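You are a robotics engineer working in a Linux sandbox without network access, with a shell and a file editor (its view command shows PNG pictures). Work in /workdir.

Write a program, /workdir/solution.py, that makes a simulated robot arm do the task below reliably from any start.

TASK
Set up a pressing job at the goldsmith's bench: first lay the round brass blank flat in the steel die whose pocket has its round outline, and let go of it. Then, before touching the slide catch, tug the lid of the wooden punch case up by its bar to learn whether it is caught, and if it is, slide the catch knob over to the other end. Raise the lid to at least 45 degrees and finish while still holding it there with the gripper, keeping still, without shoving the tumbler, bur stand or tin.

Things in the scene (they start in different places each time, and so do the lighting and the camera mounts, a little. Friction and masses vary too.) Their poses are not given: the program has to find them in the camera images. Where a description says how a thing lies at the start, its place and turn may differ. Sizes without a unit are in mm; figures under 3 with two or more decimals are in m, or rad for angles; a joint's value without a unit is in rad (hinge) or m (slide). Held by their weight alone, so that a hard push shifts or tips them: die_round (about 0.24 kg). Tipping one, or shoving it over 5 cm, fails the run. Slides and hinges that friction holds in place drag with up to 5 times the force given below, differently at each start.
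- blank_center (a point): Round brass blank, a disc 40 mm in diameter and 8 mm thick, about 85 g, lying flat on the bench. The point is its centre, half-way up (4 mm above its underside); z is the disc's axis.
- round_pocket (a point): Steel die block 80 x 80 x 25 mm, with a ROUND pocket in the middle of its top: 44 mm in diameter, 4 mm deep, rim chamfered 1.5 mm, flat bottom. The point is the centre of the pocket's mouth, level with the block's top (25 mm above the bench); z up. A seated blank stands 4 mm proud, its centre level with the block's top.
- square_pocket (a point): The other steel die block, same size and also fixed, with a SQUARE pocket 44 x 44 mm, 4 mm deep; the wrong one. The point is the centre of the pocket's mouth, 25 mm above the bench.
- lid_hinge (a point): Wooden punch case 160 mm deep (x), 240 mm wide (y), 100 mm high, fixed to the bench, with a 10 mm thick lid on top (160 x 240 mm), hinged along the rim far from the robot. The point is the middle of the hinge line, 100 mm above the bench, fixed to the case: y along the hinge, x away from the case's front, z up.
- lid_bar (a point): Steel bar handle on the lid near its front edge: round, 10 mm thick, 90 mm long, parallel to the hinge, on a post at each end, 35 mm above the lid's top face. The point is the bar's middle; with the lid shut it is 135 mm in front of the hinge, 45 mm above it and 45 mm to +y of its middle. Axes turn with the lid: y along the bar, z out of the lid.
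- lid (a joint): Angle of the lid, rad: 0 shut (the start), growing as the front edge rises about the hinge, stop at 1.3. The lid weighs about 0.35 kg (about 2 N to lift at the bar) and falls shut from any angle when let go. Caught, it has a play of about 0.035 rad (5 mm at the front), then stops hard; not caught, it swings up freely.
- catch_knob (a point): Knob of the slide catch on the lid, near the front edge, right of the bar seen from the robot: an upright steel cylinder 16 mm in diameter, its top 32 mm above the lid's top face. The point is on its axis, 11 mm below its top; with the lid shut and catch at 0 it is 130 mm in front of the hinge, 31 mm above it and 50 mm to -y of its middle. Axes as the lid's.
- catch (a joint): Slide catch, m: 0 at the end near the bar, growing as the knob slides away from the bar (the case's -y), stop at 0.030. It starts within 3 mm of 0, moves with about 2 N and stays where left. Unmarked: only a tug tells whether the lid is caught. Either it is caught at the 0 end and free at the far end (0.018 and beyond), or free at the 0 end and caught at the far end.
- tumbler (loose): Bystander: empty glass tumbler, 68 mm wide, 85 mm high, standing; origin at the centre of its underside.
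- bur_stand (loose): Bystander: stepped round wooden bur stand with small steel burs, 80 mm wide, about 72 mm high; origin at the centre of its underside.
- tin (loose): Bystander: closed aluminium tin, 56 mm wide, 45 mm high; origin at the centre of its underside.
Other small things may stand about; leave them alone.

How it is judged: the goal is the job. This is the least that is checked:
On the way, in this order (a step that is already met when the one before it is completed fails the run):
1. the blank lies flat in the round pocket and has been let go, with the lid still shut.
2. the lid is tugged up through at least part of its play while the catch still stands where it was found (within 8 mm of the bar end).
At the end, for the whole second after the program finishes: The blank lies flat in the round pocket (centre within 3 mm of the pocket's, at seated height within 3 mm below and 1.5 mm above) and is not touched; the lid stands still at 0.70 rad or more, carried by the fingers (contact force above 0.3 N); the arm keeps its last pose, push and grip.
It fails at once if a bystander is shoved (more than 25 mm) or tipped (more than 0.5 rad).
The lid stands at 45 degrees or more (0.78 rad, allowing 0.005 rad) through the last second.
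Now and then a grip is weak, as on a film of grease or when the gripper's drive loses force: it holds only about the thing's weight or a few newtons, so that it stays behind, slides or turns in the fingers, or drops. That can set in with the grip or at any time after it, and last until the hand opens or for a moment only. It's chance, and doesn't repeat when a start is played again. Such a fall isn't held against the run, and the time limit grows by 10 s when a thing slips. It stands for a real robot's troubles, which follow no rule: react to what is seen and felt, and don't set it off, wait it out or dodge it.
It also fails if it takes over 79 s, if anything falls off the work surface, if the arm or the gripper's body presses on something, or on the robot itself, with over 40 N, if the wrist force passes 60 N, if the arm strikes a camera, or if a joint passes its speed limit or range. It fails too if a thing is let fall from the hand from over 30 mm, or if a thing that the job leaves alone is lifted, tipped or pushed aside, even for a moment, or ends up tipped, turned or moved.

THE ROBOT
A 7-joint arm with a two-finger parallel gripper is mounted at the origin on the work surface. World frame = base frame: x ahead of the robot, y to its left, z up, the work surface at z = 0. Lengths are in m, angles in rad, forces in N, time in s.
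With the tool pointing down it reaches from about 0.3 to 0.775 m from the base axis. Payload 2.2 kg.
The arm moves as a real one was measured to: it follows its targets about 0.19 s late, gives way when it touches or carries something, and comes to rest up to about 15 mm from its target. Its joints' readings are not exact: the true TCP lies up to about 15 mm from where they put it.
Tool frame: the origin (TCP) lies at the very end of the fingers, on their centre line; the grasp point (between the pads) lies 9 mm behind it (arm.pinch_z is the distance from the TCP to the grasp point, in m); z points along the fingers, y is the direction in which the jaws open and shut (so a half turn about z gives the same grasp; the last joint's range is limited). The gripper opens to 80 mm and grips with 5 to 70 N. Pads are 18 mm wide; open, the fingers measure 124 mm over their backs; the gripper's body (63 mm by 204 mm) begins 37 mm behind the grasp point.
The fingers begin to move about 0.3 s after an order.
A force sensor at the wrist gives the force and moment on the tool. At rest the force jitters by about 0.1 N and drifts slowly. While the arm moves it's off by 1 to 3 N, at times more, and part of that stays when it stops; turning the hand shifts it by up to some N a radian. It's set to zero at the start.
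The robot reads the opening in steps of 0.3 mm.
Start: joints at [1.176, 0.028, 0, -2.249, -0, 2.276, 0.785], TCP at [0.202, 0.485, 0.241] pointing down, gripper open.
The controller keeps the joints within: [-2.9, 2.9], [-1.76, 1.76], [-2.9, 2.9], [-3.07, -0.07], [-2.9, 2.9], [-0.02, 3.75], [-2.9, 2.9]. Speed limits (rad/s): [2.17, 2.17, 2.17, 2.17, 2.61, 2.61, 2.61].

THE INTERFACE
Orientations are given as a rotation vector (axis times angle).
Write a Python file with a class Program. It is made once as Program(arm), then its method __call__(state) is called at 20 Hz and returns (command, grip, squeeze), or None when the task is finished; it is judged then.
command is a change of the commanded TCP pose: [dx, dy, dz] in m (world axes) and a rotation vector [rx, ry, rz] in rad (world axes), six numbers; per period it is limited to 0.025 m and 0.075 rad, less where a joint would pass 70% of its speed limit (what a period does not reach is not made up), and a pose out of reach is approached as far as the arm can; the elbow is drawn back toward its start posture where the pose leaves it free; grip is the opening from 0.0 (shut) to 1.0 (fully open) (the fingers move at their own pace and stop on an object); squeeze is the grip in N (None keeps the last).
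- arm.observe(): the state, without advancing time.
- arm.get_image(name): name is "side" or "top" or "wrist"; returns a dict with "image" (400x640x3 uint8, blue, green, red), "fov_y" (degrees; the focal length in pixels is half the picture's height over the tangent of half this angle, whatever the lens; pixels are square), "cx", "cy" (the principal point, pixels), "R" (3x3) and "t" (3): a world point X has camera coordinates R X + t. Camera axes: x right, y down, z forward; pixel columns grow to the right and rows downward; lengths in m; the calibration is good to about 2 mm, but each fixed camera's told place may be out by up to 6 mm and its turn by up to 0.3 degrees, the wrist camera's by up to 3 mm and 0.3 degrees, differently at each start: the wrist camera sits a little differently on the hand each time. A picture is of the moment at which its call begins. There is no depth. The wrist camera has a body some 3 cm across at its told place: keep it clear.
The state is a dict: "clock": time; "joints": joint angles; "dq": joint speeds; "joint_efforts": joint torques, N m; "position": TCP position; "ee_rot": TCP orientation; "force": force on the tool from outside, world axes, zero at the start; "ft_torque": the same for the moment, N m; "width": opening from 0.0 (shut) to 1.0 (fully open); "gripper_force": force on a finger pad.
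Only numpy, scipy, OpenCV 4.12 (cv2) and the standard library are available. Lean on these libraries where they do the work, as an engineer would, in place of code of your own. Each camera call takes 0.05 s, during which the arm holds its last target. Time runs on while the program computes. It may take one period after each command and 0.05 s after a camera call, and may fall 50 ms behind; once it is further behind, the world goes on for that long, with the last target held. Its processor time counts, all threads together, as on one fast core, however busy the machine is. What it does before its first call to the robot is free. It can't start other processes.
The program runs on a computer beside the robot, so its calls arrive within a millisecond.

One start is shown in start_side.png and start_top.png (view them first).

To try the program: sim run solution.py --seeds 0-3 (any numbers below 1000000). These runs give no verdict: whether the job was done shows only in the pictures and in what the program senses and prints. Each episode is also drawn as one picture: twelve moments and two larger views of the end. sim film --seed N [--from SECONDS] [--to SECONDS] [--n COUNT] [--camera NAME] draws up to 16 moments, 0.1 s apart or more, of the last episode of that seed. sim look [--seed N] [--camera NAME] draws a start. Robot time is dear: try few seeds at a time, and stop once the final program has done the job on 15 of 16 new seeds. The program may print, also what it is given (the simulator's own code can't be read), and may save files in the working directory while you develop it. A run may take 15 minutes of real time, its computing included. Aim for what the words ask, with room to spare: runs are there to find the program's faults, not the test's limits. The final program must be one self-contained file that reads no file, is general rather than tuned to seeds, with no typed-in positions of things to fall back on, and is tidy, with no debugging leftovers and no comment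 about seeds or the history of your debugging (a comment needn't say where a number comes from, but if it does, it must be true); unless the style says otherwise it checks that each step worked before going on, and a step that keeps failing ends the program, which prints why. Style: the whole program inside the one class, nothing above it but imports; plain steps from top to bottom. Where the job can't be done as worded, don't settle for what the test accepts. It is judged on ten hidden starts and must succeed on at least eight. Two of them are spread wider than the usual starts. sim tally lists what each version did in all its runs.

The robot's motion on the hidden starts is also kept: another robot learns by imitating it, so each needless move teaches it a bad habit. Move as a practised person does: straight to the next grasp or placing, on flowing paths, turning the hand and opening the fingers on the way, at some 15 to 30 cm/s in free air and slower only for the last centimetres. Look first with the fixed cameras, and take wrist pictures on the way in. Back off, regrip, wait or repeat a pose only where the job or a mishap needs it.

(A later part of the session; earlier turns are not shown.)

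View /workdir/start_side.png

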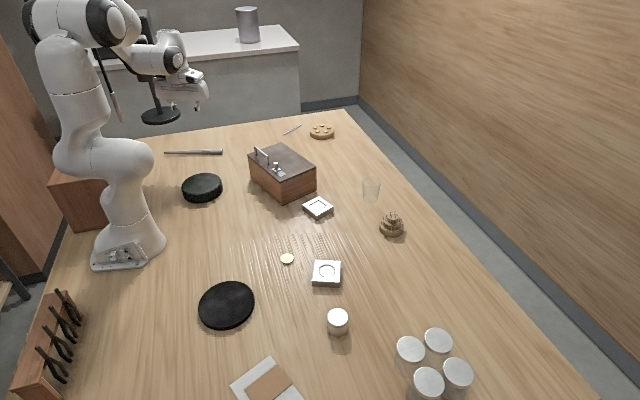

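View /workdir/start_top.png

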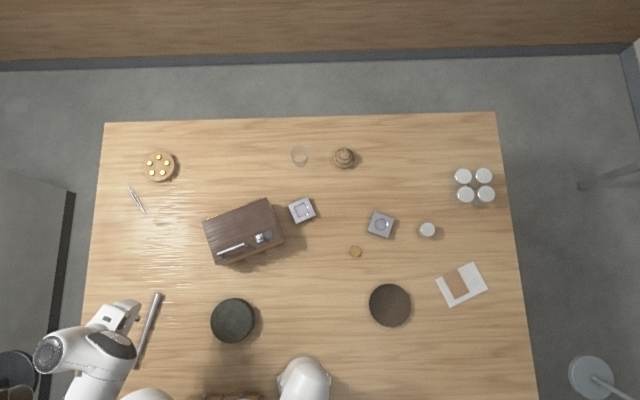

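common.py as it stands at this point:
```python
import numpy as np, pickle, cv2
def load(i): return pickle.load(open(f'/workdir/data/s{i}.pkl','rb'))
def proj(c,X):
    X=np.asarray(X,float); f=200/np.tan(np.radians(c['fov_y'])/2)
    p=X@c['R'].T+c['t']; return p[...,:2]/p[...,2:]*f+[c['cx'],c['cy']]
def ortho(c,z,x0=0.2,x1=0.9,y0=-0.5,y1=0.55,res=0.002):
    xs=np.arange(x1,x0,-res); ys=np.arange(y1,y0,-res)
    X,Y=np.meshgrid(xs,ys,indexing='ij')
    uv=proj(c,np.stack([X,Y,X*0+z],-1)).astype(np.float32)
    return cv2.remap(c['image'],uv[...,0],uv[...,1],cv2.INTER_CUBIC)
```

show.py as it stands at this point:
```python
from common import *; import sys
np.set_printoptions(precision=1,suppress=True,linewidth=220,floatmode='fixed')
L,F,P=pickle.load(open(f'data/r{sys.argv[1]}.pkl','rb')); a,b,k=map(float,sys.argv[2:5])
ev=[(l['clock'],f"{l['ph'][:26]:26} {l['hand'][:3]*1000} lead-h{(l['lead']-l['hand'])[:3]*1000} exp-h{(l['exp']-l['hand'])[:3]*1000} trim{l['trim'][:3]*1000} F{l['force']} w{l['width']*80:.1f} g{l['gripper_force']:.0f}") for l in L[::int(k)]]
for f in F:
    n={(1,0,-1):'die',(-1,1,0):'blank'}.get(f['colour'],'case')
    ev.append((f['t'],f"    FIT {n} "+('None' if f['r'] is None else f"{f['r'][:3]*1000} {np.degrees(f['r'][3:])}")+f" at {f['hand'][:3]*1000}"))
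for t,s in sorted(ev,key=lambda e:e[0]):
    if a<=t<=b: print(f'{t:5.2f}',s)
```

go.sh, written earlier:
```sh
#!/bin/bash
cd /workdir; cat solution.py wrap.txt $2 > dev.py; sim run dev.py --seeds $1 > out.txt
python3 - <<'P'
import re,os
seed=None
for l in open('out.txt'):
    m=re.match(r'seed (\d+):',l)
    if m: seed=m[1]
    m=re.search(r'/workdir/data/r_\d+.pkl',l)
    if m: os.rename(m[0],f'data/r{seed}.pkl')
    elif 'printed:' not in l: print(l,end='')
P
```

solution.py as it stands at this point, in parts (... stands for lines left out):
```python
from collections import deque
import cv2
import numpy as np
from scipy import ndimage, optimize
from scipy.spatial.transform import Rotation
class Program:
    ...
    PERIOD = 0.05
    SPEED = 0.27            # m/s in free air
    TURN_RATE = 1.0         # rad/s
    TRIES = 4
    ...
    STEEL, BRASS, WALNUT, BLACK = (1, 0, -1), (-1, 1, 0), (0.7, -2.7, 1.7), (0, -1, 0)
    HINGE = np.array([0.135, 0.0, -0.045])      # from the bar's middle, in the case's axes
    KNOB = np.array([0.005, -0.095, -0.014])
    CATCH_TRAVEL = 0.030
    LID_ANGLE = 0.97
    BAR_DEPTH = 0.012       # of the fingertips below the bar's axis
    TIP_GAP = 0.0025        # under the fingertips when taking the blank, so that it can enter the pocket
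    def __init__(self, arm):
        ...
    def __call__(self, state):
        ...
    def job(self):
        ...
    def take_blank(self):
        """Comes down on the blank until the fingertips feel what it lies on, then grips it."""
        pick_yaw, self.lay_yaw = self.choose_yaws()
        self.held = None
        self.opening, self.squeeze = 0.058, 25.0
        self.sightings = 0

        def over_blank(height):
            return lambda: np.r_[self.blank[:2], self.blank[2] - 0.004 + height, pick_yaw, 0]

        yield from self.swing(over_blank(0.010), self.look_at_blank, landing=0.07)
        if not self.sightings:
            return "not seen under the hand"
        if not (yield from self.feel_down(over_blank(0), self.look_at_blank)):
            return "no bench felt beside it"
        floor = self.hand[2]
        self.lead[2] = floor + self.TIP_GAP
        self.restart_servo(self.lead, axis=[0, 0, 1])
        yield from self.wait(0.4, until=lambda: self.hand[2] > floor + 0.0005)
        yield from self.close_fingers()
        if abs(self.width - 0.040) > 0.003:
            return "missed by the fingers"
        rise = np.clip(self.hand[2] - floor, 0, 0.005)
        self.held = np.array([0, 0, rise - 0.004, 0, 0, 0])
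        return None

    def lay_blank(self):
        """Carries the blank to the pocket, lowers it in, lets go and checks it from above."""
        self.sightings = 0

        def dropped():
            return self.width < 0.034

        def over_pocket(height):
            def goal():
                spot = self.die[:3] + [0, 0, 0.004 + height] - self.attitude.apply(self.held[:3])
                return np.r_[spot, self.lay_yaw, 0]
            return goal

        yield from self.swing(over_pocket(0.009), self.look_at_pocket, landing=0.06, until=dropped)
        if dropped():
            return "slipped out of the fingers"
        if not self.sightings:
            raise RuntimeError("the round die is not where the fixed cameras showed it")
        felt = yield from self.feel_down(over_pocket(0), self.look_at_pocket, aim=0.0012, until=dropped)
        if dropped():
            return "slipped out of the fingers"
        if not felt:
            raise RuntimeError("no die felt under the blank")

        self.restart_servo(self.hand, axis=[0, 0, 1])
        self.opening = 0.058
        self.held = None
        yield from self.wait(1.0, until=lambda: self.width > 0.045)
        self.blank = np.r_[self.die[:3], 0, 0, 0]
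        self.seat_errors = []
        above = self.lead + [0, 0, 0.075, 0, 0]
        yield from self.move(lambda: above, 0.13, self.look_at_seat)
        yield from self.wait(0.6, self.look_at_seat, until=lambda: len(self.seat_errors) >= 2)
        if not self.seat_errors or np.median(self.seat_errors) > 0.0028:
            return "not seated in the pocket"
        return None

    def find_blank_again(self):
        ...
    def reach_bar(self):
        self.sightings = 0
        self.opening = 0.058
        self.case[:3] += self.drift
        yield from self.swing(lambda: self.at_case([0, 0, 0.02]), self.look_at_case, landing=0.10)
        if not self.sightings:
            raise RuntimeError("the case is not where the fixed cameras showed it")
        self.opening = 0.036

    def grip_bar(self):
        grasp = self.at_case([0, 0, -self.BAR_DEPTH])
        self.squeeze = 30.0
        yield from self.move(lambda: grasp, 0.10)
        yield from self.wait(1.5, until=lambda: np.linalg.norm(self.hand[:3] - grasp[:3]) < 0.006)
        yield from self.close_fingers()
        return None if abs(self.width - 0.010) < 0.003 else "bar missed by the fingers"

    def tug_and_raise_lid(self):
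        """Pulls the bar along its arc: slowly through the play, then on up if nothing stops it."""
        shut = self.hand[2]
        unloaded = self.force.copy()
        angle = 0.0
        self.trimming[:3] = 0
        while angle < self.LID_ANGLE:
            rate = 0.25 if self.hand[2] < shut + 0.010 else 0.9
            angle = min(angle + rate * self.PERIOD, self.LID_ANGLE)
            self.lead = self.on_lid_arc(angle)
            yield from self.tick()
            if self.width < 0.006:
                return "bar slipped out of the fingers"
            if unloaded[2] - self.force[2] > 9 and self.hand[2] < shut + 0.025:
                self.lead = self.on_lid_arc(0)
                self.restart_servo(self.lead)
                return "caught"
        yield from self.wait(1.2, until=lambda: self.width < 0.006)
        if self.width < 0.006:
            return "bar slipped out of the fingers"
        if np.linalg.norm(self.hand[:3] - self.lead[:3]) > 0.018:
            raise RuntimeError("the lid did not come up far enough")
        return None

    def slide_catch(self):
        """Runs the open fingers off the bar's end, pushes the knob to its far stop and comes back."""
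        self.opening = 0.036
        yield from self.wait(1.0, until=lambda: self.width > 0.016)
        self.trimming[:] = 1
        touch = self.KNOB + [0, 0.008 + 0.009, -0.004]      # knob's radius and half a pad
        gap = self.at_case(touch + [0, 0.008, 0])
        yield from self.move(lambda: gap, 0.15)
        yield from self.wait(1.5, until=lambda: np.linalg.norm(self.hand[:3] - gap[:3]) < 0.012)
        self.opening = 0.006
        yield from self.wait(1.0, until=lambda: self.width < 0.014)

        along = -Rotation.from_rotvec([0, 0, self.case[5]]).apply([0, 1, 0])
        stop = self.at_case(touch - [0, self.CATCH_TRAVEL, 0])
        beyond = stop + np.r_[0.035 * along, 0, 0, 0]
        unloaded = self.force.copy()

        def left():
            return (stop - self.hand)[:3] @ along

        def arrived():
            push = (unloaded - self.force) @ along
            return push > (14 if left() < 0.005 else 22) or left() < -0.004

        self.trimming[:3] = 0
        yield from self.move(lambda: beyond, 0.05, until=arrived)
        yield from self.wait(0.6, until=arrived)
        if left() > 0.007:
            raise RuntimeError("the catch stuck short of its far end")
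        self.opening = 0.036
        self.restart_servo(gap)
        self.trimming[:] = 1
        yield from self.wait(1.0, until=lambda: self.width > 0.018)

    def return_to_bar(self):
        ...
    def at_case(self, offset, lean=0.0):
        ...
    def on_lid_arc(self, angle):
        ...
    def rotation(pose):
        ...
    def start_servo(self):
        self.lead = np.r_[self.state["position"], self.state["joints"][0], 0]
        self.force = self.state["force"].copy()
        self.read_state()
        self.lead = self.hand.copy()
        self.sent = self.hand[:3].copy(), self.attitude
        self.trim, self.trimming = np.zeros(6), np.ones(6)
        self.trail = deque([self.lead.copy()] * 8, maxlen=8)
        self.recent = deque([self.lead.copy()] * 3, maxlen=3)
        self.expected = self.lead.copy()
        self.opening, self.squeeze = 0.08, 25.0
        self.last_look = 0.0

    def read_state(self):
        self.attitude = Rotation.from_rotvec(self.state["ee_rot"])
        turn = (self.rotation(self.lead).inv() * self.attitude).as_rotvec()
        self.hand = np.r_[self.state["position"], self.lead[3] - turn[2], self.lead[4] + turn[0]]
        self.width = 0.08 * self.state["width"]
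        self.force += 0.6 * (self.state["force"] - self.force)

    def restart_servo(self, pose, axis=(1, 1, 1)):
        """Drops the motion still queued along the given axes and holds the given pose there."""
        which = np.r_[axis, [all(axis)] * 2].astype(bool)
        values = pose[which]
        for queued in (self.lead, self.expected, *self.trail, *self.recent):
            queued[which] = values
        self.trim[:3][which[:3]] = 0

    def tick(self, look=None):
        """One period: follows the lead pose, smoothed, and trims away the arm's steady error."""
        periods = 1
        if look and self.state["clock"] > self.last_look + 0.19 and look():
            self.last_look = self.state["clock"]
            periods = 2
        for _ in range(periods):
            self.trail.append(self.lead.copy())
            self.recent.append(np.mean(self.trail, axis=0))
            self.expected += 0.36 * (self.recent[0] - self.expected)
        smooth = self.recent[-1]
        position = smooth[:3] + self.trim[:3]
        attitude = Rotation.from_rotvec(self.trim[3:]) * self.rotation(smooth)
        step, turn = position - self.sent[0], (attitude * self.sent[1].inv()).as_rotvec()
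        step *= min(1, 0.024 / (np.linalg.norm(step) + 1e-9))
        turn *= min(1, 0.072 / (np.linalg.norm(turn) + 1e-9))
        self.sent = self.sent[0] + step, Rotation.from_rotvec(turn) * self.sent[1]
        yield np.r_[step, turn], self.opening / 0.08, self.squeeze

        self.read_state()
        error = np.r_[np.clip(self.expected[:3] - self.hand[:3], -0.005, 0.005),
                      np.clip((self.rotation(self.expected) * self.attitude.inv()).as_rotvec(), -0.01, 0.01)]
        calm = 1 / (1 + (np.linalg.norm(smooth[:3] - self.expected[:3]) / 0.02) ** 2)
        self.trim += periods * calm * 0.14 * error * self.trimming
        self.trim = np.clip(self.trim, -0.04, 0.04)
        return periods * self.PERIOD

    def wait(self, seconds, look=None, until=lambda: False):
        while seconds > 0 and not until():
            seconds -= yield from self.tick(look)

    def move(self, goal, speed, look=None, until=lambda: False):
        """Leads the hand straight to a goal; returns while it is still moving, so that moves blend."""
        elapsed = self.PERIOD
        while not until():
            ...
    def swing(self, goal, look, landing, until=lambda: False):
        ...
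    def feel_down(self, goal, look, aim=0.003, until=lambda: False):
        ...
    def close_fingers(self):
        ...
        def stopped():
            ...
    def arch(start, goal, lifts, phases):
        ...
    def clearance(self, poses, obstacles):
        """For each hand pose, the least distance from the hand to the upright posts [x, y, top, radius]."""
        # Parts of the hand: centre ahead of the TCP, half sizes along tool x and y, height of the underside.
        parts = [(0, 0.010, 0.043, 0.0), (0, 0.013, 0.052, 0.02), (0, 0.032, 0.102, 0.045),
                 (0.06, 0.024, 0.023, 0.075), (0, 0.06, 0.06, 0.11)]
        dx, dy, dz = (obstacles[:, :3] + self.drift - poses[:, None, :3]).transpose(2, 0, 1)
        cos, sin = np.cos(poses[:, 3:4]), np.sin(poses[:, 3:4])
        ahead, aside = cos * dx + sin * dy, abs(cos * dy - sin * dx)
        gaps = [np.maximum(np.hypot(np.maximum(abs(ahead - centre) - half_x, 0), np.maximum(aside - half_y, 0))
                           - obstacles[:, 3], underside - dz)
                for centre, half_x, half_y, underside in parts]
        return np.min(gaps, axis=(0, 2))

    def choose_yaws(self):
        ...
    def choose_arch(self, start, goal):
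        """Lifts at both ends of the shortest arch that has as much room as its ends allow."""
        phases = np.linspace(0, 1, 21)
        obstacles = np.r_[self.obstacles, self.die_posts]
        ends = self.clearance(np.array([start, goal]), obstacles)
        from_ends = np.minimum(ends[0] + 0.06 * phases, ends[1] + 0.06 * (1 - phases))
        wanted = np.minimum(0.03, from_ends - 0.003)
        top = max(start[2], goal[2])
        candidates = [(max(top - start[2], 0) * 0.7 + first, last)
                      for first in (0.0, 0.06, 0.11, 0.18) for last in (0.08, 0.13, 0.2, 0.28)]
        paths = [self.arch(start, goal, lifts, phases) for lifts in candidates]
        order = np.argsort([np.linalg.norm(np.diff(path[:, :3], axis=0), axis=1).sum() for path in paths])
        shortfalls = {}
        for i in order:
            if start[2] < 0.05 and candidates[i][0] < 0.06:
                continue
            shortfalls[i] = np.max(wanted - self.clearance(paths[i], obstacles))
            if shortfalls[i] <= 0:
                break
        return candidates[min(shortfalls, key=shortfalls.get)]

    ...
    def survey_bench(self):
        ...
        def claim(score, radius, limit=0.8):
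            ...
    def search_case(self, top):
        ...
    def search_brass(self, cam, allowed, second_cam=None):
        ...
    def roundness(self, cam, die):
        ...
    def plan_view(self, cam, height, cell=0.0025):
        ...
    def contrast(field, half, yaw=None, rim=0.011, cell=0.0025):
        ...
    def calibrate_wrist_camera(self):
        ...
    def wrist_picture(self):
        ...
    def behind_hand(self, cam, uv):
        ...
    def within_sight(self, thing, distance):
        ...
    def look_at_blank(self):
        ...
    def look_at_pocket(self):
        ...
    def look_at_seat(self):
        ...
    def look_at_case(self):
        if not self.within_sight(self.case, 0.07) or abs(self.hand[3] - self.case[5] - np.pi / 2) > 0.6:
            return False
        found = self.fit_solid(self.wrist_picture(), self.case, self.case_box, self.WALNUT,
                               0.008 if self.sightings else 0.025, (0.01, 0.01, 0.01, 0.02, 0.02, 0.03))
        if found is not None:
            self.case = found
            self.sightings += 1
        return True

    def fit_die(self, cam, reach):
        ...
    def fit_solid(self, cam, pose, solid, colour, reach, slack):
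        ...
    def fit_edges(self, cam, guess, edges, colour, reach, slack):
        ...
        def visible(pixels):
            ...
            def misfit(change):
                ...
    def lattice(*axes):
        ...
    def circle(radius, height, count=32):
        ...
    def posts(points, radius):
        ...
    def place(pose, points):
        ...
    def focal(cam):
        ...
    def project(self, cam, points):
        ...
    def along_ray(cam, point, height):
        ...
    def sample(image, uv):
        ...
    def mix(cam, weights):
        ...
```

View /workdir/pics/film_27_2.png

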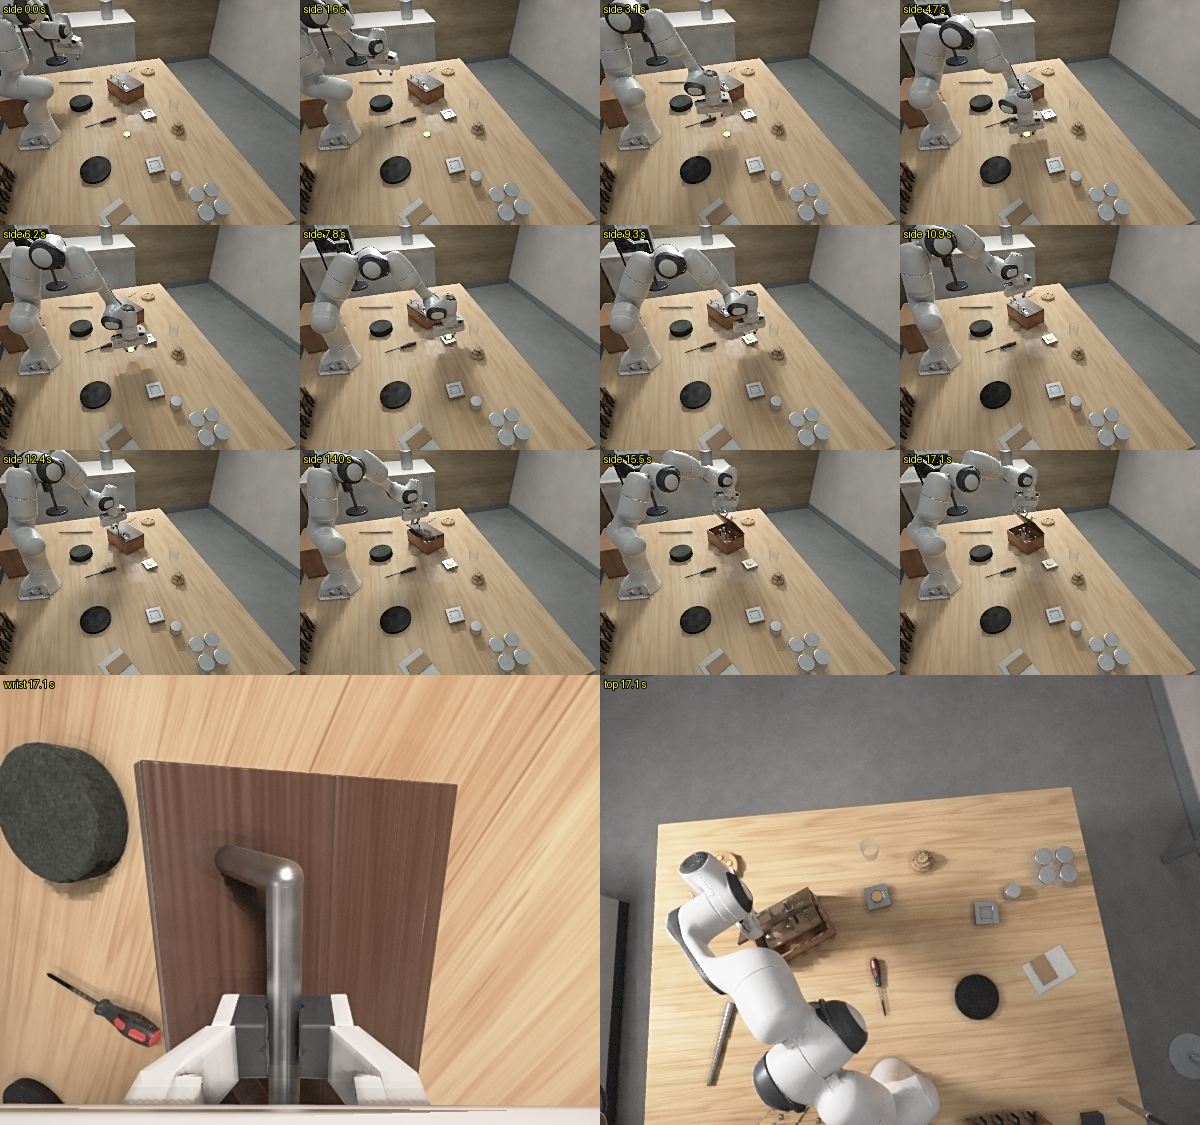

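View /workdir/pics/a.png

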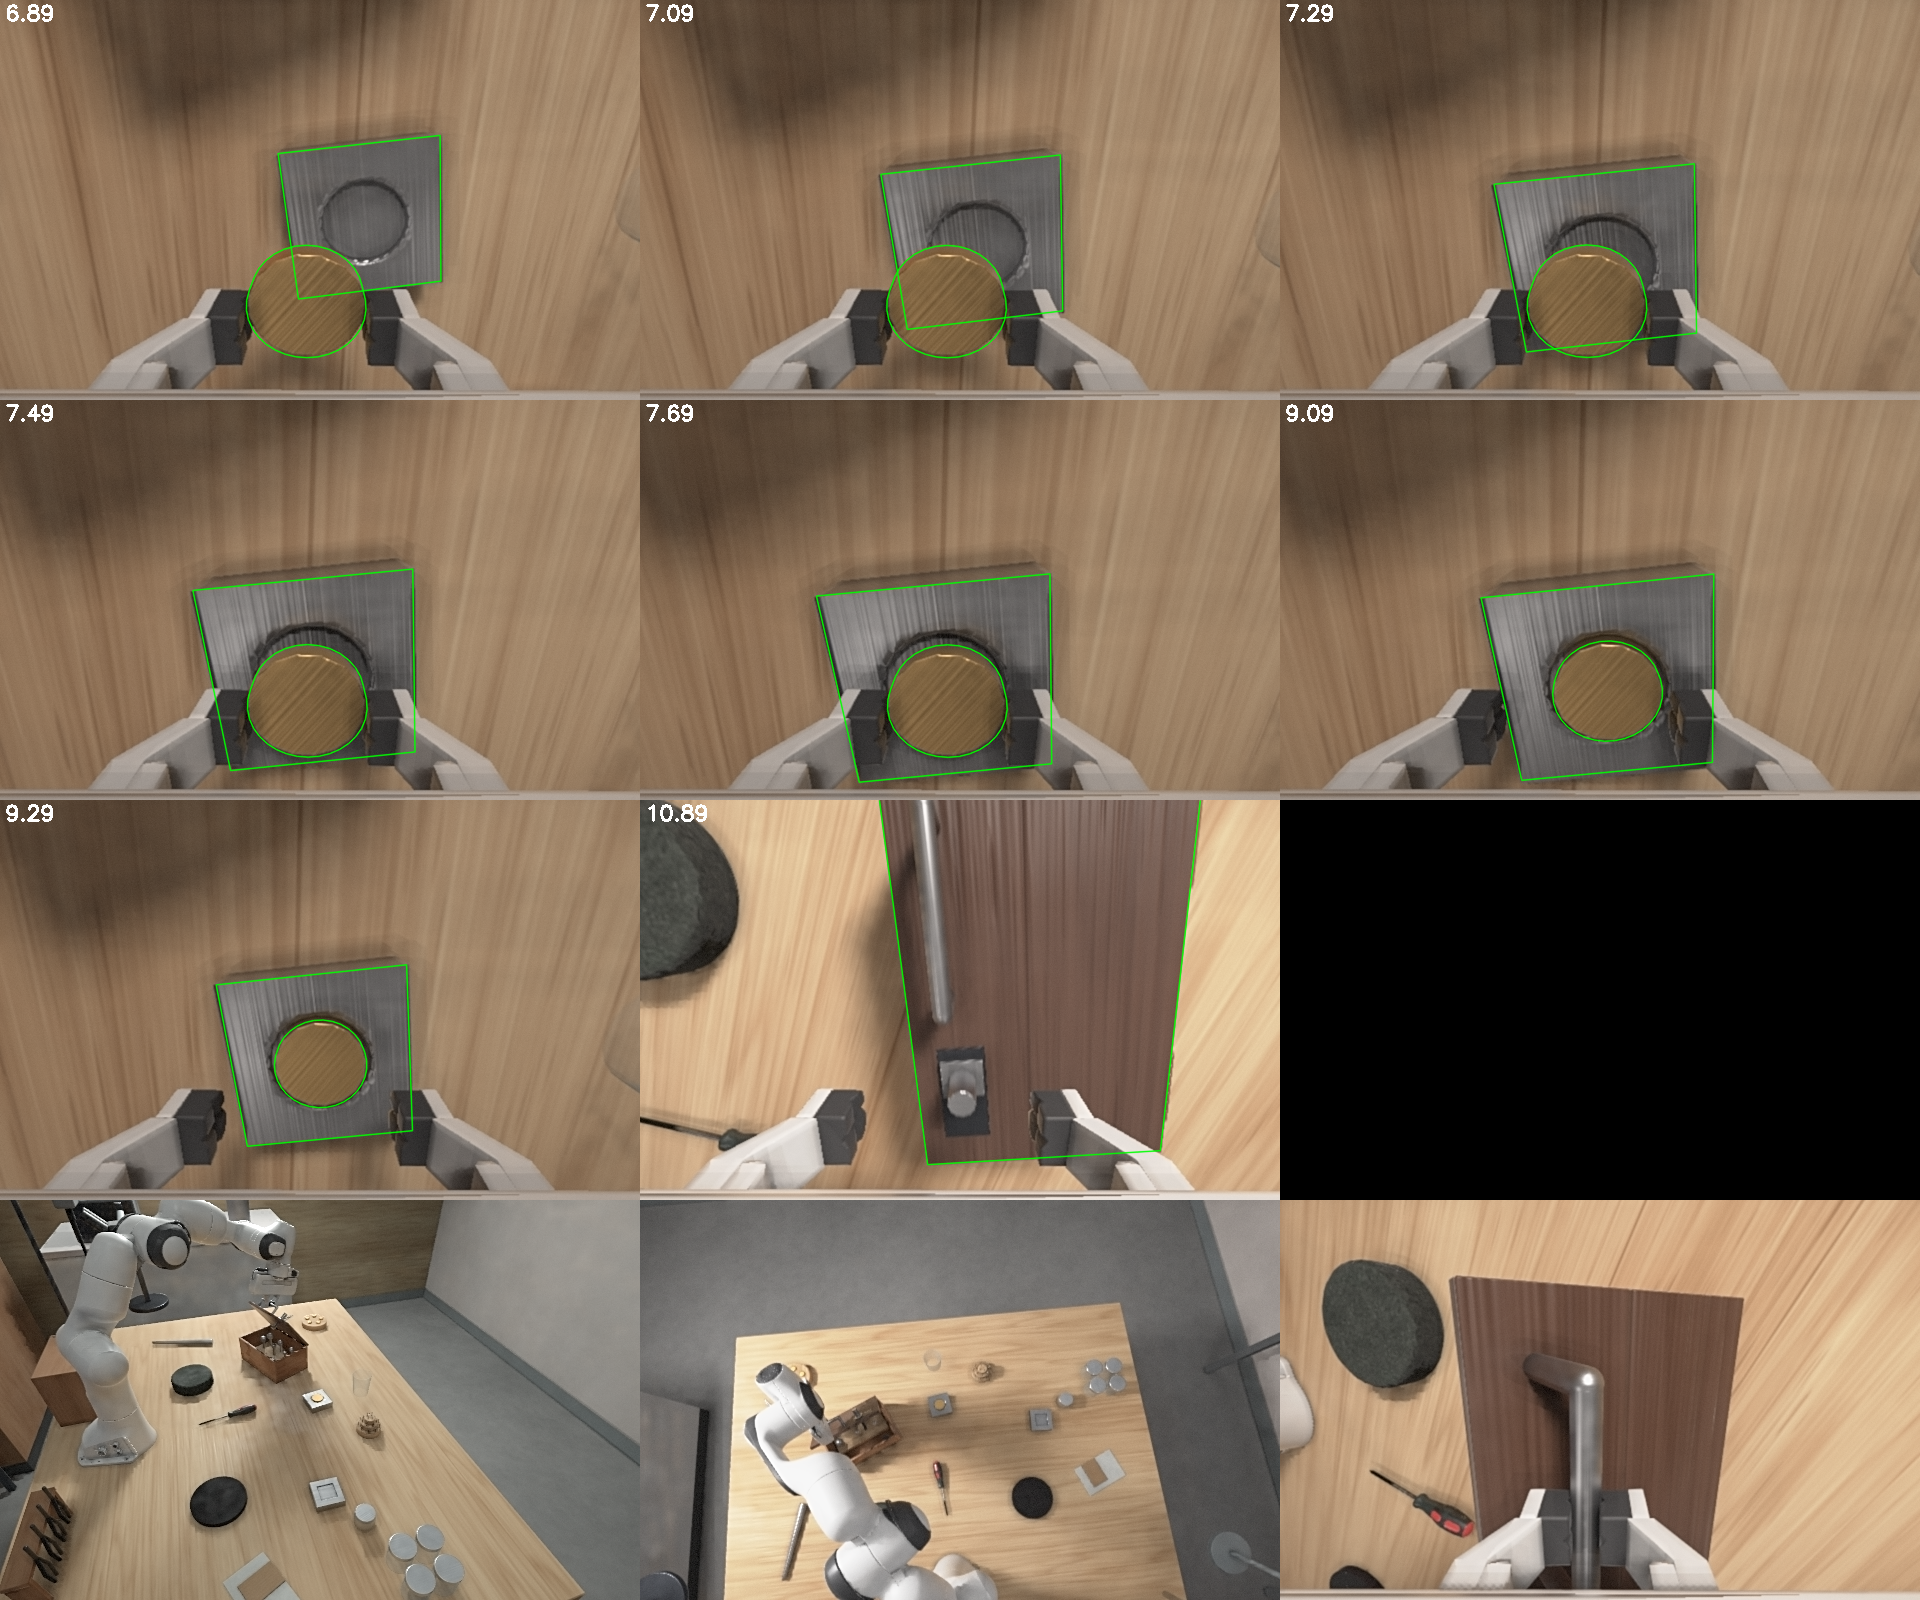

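```bash
cd /workdir; cat > t9.py <<'E'
from common import *; from scipy import optimize
for k in (0,1):
    log,_=pickle.load(open(f'data/x{k}.pkl','rb')); log=[l for l in log if l['clock']<14.2]
    t=np.array([l['clock'] for l in log]); C=np.array([l['cmd'] for l in log]); H=np.array([l['position'] for l in log])
    n=np.round(np.diff(t)/.05).astype(int).clip(1)
    for d in (0,1,2,3):
      for a in (.25,.3,.36,.45,.55):
        q=[C[0]]*(d+1); m=C[0].copy(); E=[]
        for i in range(len(n)):
            for j in range(n[i]): q=q[1:]+[C[i] if j==0 else q[-1]]; m=m+a*(q[0]-m)
            E.append(m-H[i+1])
        print(k,d,a,(np.std(E,0)*1000).round(1),end=' | ')
      print()
E
python3 t9.py; python3 show.py 2 4.2 4.7 1;python3 show.py 2 8 8.4 1
```

```text
0 0 0.25 [4.7 4.7 5. ] | 0 0 0.3 [5.7 6.2 5.9] | 0 0 0.36 [6.9 7.9 6.8] | 0 0 0.45 [8.4 9.8 7.9] | 0 0 0.55 [ 9.5 11.3  8.7] | 
0 1 0.25 [4.3 3.6 3.7] | 0 1 0.3 [4.1 3.4 4.2] | 0 1 0.36 [4.7 4.5 5. ] | 0 1 0.45 [5.8 6.2 5.9] | 0 1 0.55 [6.8 7.6 6.7] | 
0 2 0.25 [5.9 5.7 3.4] | 0 2 0.3 [4.6 3.6 3.2] | 0 2 0.36 [4.  2.6 3.5] | 0 2 0.45 [4.1 3.  4.1] | 0 2 0.55 [4.6 4.1 4.8] | 
0 3 0.25 [8.4 8.9 4.3] | 0 3 0.3 [6.7 6.6 3.4] | 0 3 0.36 [5.5 4.7 3. ] | 0 3 0.45 [4.5 2.9 3. ] | 0 3 0.55 [4.1 2.1 3.3] | 
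1 0 0.25 [5.6 5.2 4.9] | 1 0 0.3 [7.1 6.9 5.8] | 1 0 0.36 [8.8 8.9 6.8] | 1 0 0.45 [10.7 11.2  7.8] | 1 0 0.55 [12.1 13.   8.7] | 
1 1 0.25 [4.6 4.6 3.7] | 1 1 0.3 [4.7 3.9 4.2] | 1 1 0.36 [5.8 4.9 4.9] | 1 1 0.45 [7.3 6.8 5.9] | 1 1 0.55 [8.6 8.5 6.7] | 
1 2 0.25 [6.3 7.5 3.4] | 1 2 0.3 [4.8 4.9 3.2] | 1 2 0.36 [4.3 3.3 3.5] | 1 2 0.45 [4.8 3.2 4.1] | 1 2 0.55 [5.6 4.4 4.8] | 
1 3 0.25 [ 9.4 11.5  4.4] | 1 3 0.3 [7.3 8.7 3.5] | 1 3 0.36 [5.8 6.3 3.1] | 1 3 0.45 [4.6 4.1 3. ] | 1 3 0.55 [4.3 2.9 3.3] | 
 4.24 take_blank/feel_down       [ 440.1 -130.3    6.7] lead-h[-1.1 -1.1 -6.4] exp-h[-0.6 -1.1  1.2] trim[ 4.5 -0.6 -4.9] F[ 0.0 -0.1  0.0] w58.1 g0
 4.29 take_blank/feel_down       [ 440.3 -130.1    5.8] lead-h[-1.2 -1.2 -6.8] exp-h[-0.9 -1.3  1.3] trim[ 4.3 -0.7 -4.6] F[ 0.3  0.2 -0.1] w58.1 g0
 4.34 take_blank/feel_down       [ 440.4 -130.0    5.0] lead-h[-1.4 -1.4 -7.2] exp-h[-1.1 -1.4  1.2] trim[ 4.2 -0.9 -4.3] F[0.5 0.1 0.1] w58.1 g0
 4.39 take_blank/feel_down       [ 440.4 -130.0    4.3] lead-h[-1.4 -1.4 -7.8] exp-h[-1.2 -1.4  1.0] trim[ 4.1 -1.1 -4.0] F[ 0.2 -0.1  0.3] w58.1 g0
 4.44 take_blank/feel_down       [ 440.4 -130.0    3.7] lead-h[-1.4 -1.3 -8.4] exp-h[-1.2 -1.4  0.5] trim[ 3.9 -1.3 -3.8] F[0.4 0.2 0.1] w58.1 g0
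 4.49 take_blank/wait            [ 440.5 -130.0    3.3] lead-h[-1.4 -1.3  2.5] exp-h[-1.3 -1.4  2.5] trim[ 3.7 -1.5  0.0] F[-5.5  2.3 10.1] w58.1 g5
 4.54 take_blank/wait            [ 440.5 -130.0    3.3] lead-h[-1.4 -1.4  2.5] exp-h[-1.3 -1.4  2.5] trim[ 3.6 -1.7  0.4] F[-5.8  2.0 10.7] w57.8 g5
 4.59 take_blank/wait            [ 440.5 -130.0    3.4] lead-h[-1.5 -1.3  2.5] exp-h[-1.4 -1.4  2.5] trim[ 3.4 -1.9  0.7] F[-4.6  2.7  6.6] w57.8 g3
 4.64 take_blank/wait            [ 440.6 -130.4    3.5] lead-h[-1.6 -1.0  2.3] exp-h[-1.6 -1.0  2.3] trim[ 3.1 -2.0  1.0] F[ 0.4 -0.1  0.7] w58.1 g0
 4.69 take_blank/wait            [ 440.8 -130.9    3.6] lead-h[-1.7 -0.5  2.3] exp-h[-1.7 -0.5  2.3] trim[ 2.9 -2.1  1.3] F[ 0.4 -0.1  0.6] w58.1 g0
 8.04 lay_blank/feel_down        [611.8 -14.3  31.7] lead-h[ -2.1  -0.1 -10.2] exp-h[-1.9 -0.2 -1.1] trim[ 3.0 -0.3 -0.5] F[ 0.2  0.2 -0.8] w38.7 g25
 8.09 lay_blank/feel_down        [611.4 -14.4  30.8] lead-h[ -1.7   0.0 -10.6] exp-h[-1.6 -0.1 -1.5] trim[ 2.8 -0.3 -0.5] F[-0.0  0.2 -0.3] w38.7 g25
 8.14 lay_blank/feel_down        [610.9 -14.6  29.9] lead-h[ -1.3   0.2 -10.8] exp-h[-1.1  0.1 -1.7] trim[ 2.6 -0.3 -0.6] F[-0.1  0.4  0.8] w38.7 g26
 8.19 lay_blank/feel_down        [611.2 -14.6  29.9] lead-h[ -1.5   0.2 -12.1] exp-h[-1.4  0.1 -2.9] trim[ 2.4 -0.3 -0.8] F[ 0.4  0.1 -0.1] w38.7 g25
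 8.24 lay_blank/wait             [611.2 -14.6  29.7] lead-h[-1.5  0.2  0.0] exp-h[-1.5  0.1  0.0] trim[ 2.2 -0.3  0.0] F[-1.8  0.3  3.1] w38.7 g28
 8.29 lay_blank/wait             [611.2 -14.6  29.7] lead-h[-1.6  0.2  0.0] exp-h[-1.5  0.2  0.0] trim[ 2.0 -0.3  0.0] F[-1.6  0.4  3.8] w38.7 g28
 8.34 lay_blank/wait             [611.2 -14.6  29.7] lead-h[-1.6  0.2  0.0] exp-h[-1.6  0.2  0.0] trim[ 1.8 -0.2  0.0] F[-2.4  0.3  4.4] w38.7 g29
 8.39 lay_blank/wait             [611.4 -14.6  29.9] lead-h[-1.8  0.2 -0.1] exp-h[-1.8  0.2 -0.1] trim[ 1.6 -0.2 -0.0] F[-0.7  0.2  0.8] w38.7 g26
```

```bash
cd /workdir; python3 - <<'E'
s=open('solution.py').read()
def R(a,b,n=1):
    global s
    assert s.count(a)>=1,a
    s=s.replace(a,b)
R("deque([self.lead.copy()] * 3, maxlen=3)","deque([self.lead.copy()] * 4, maxlen=4)")
R("+= 0.36 * (self","+= 0.48 * (self")
a=s.index("    def restart_servo"); b=s.index("    def tick")
s=s[:a]+'''    def hold_at(self, pose):
        """Drops the motion still queued and holds the given pose."""
        self.lead, self.expected = pose.copy(), pose.copy()
        for queue in (self.trail, self.recent):
            queue.extend([pose.copy()] * queue.maxlen)

    def ease_up(self, height):
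        """Ends a touch from above: holds the hand a little higher, with the joints' friction reversed."""
        self.hold_at(np.r_[self.hand[:2], self.hand[2] + height, self.lead[3:]])
        self.trim[2] = 0.003

'''+s[b:]
R("""        self.lead[2] = floor + self.TIP_GAP
        self.restart_servo(self.lead, axis=[0, 0, 1])
        yield from self.wait(0.4, until=lambda: self.hand[2] > floor + 0.0005)
""","""        self.ease_up(self.TIP_GAP)
        yield from self.wait(0.15)
""")
R("""        self.restart_servo(self.hand, axis=[0, 0, 1])
""","""        self.ease_up(0.001)
        yield from self.wait(0.1)
""")
R("""                self.lead = self.on_lid_arc(0)
                self.restart_servo(self.lead)
""","""                self.hold_at(self.on_lid_arc(0))
""")
R("restart_servo","hold_at")
R("for last in (0.08, 0.13, 0.2, 0.28)","for last in (0.12, 0.17, 0.23, 0.3)")
R("""        yield from self.move(lambda: grasp, 0.10)
        yield from self.wait(1.5, until=lambda: np.linalg.norm(self.hand[:3] - grasp[:3]) < 0.006)
""","""        yield from self.move(grasp, 0.10, self.look_at_case)
        yield from self.wait(1.5, self.look_at_case, lambda: np.linalg.norm((self.hand - grasp())[:3]) < 0.009, grasp)
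        self.unloaded = self.force.copy()
""")
R("""        grasp = self.at_case([0, 0, -self.BAR_DEPTH])
        self.squeeze = 30.0
""","""        def grasp():
            return self.at_case([0, 0, -self.BAR_DEPTH])

        self.squeeze = 30.0
""")
R("""        unloaded = self.force.copy()
        angle = 0.0
""","""        angle = 0.0
""")
R("if unloaded[2] - self.force[2] > 9 and","if self.unloaded[2] - self.force[2] > 10 and")
R("""    def wait(self, seconds, look=None, until=lambda: False):
        while seconds > 0 and not until():
""","""    def wait(self, seconds, look=None, until=lambda: False, goal=None):
        while seconds > 0 and not until():
            if goal:
                self.lead = goal()
""")
R("""        if not self.within_sight(self.case, 0.07) or abs(self.hand[3] - self.case[5] - np.pi / 2) > 0.6:
""","""        if not self.within_sight(self.case, 0.08) or self.hand[2] < self.case[2] + 0.012:
""")
R("self.look_at_case, landing=0.10)\n        if not self.sightings:\n            raise RuntimeError(\"the case is not where the fixed cameras showed it\")\n","self.look_at_case, landing=0.08)\n        yield from self.wait(0.6, self.look_at_case, until=lambda: self.sightings)\n        if not self.sightings:\n            raise RuntimeError(\"the case is not where the fixed cameras showed it\")\n")
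R("""- obstacles[:, 3], underside - dz)""","""- obstacles[:, 3], 1.5 * (underside - dz))""")
open('solution.py','w').write(s)
E
cat > summ.py <<'E'
from common import *; import sys
np.set_printoptions(precision=1,suppress=True,linewidth=220,floatmode='fixed')
from scipy.spatial.transform import Rotation as Ro
for sd in sys.argv[1:]:
    L,F,P=pickle.load(open(f'data/r{sd}.pkl','rb')); o=f'{sd}: '
    nm=lambda f:{(1,0,-1):'die',(-1,1,0):'blank'}.get(f['colour'],'case')
    for a,b in zip(L,L[1:]):
        if a['ph'].endswith('feel_down') and not b['ph'].endswith('feel_down'):
            fs=[f for f in F if f['t']<=b['clock'] and f['r'] is not None]
            if a['ph'][0]=='t':
                r=[f for f in fs if nm(f)=='blank'][-1]['r']; o+=f"pick dz {(b['hand'][2]-r[2]+.004)*1000:.1f} xy{(b['hand'][:2]-r[:2])*1000} | "
            else:
                r=[f for f in fs if nm(f)=='die'][-1]['r']; h=[f for f in fs if nm(f)=='blank'][-1]['r']
                q=b['position']+Ro.from_rotvec(b['ee_rot']).apply(h[:3])
                af=[f['r'] for f in F if f['t']>b['clock'] and nm(f)=='die' and f['r'] is not None]
                o+=f"held{h[:3]*1000} lay tip-z {(b['hand'][2]-r[2])*1000:.1f} err{(q-r[:3])*1000} diemoved{(af[0]-r)[:2]*1000 if af else None} | "
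    o+='fits '+' '.join(f"{n}:{sum(f['r'] is not None for f in F if nm(f)==n)}/{sum(1 for f in F if nm(f)==n)}" for n in('blank','die','case'))
    c=[f['r'] for f in F if nm(f)=='case' and f['r'] is not None and f['t']>0]
    if c: o+=f" casespread{np.ptp(np.array(c)[:,:3],axis=0)*1000}"
    print(o)
E
./go.sh 3-6; python3 summ.py 3 4 5 6
```

```text
seed 3: ran (18.92 s, 0.28 s of it while the program computed)
  peaks (forces smoothed over 0.04 s; joint_speed as a share of its limit): {'wrist_N': 8.64, 'joint_speed': 0.35}
    Done: the blank is seated and the lid is held open.
    seat [1.9 0.6]
seed 4: ran (19.21 s, 0.11 s of it while the program computed)
  peaks (forces smoothed over 0.04 s; joint_speed as a share of its limit): {'wrist_N': 9.53, 'joint_speed': 0.44}
    Done: the blank is seated and the lid is held open.
    seat [1.8 1.7]
seed 5: stopped at 18.02 s: the program stopped with an error, or used up its computing time (18.02 s, 0.47 s of it while the program computed)
  peaks (forces smoothed over 0.04 s; joint_speed as a share of its limit): {'wrist_N': 11.22, 'joint_speed': 0.5}
    Traceback (most recent call last):
      File "/workdir/dev.py", line 768, in __call__
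        r = Base.__call__(s, st)
      File "/workdir/dev.py", line 42, in __call__
        return next(self.steps, None)
      File "/workdir/dev.py", line 71, in job
        yield from self.slide_catch()
      File "/workdir/dev.py", line 217, in slide_catch
        beyond = stop + np.r_[0.035 * along, 0, 0, 0]
                 ~~~~~^~~~~~~~~~~~~~~~~~~~~~~~~~~~~~~
    ValueError: operands could not be broadcast together with shapes (5,) (6,) 
    Lid: caught.
seed 6: stopped at 15.49 s: the program stopped with an error, or used up its computing time (15.49 s, 0.34 s of it while the program computed)
  peaks (forces smoothed over 0.04 s; joint_speed as a share of its limit): {'wrist_N': 11.24, 'joint_speed': 0.52}
    Traceback (most recent call last):
      File "/workdir/dev.py", line 768, in __call__
        r = Base.__call__(s, st)
      File "/workdir/dev.py", line 42, in __call__
        return next(self.steps, None)
      File "/workdir/dev.py", line 71, in job
        yield from self.slide_catch()
      File "/workdir/dev.py", line 217, in slide_catch
        beyond = stop + np.r_[0.035 * along, 0, 0, 0]
                 ~~~~~^~~~~~~~~~~~~~~~~~~~~~~~~~~~~~~
    ValueError: operands could not be broadcast together with shapes (5,) (6,) 
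    Lid: caught.
seed 3 drawn, picture: /workdir/pics/film_31_3.png
seed 4 drawn, picture: /workdir/pics/film_31_4.png
seed 5 drawn, picture: /workdir/pics/film_31_5.png
seed 6 drawn, picture: /workdir/pics/film_31_6.png
4 run
3: pick dz 0.1 xy[3.2 0.5] | held[-3.2  0.1 -2.0] lay tip-z 2.0 err[-0.7  0.1  4.0] diemoved[0.3 0.0] | fits blank:16/21 die:18/18 case:6/6 casespread[1.3 3.2 1.9]
4: pick dz 0.6 xy[1.2 0.0] | held[-2.2  0.7 -1.9] lay tip-z -1.0 err[ 1.2 -0.2  0.9] diemoved[ 1.1 -0.4] | fits blank:17/17 die:13/13 case:8/8 casespread[1.6 3.6 1.1]
Traceback (most recent call last):
  File "/workdir/summ.py", line 5, in <module>
    L,F,P=pickle.load(open(f'data/r{sd}.pkl','rb')); o=f'{sd}: '
                      ~~~~^^^^^^^^^^^^^^^^^^^^^^^^
FileNotFoundError: [Errno 2] No such file or directory: 'data/r5.pkl'
```

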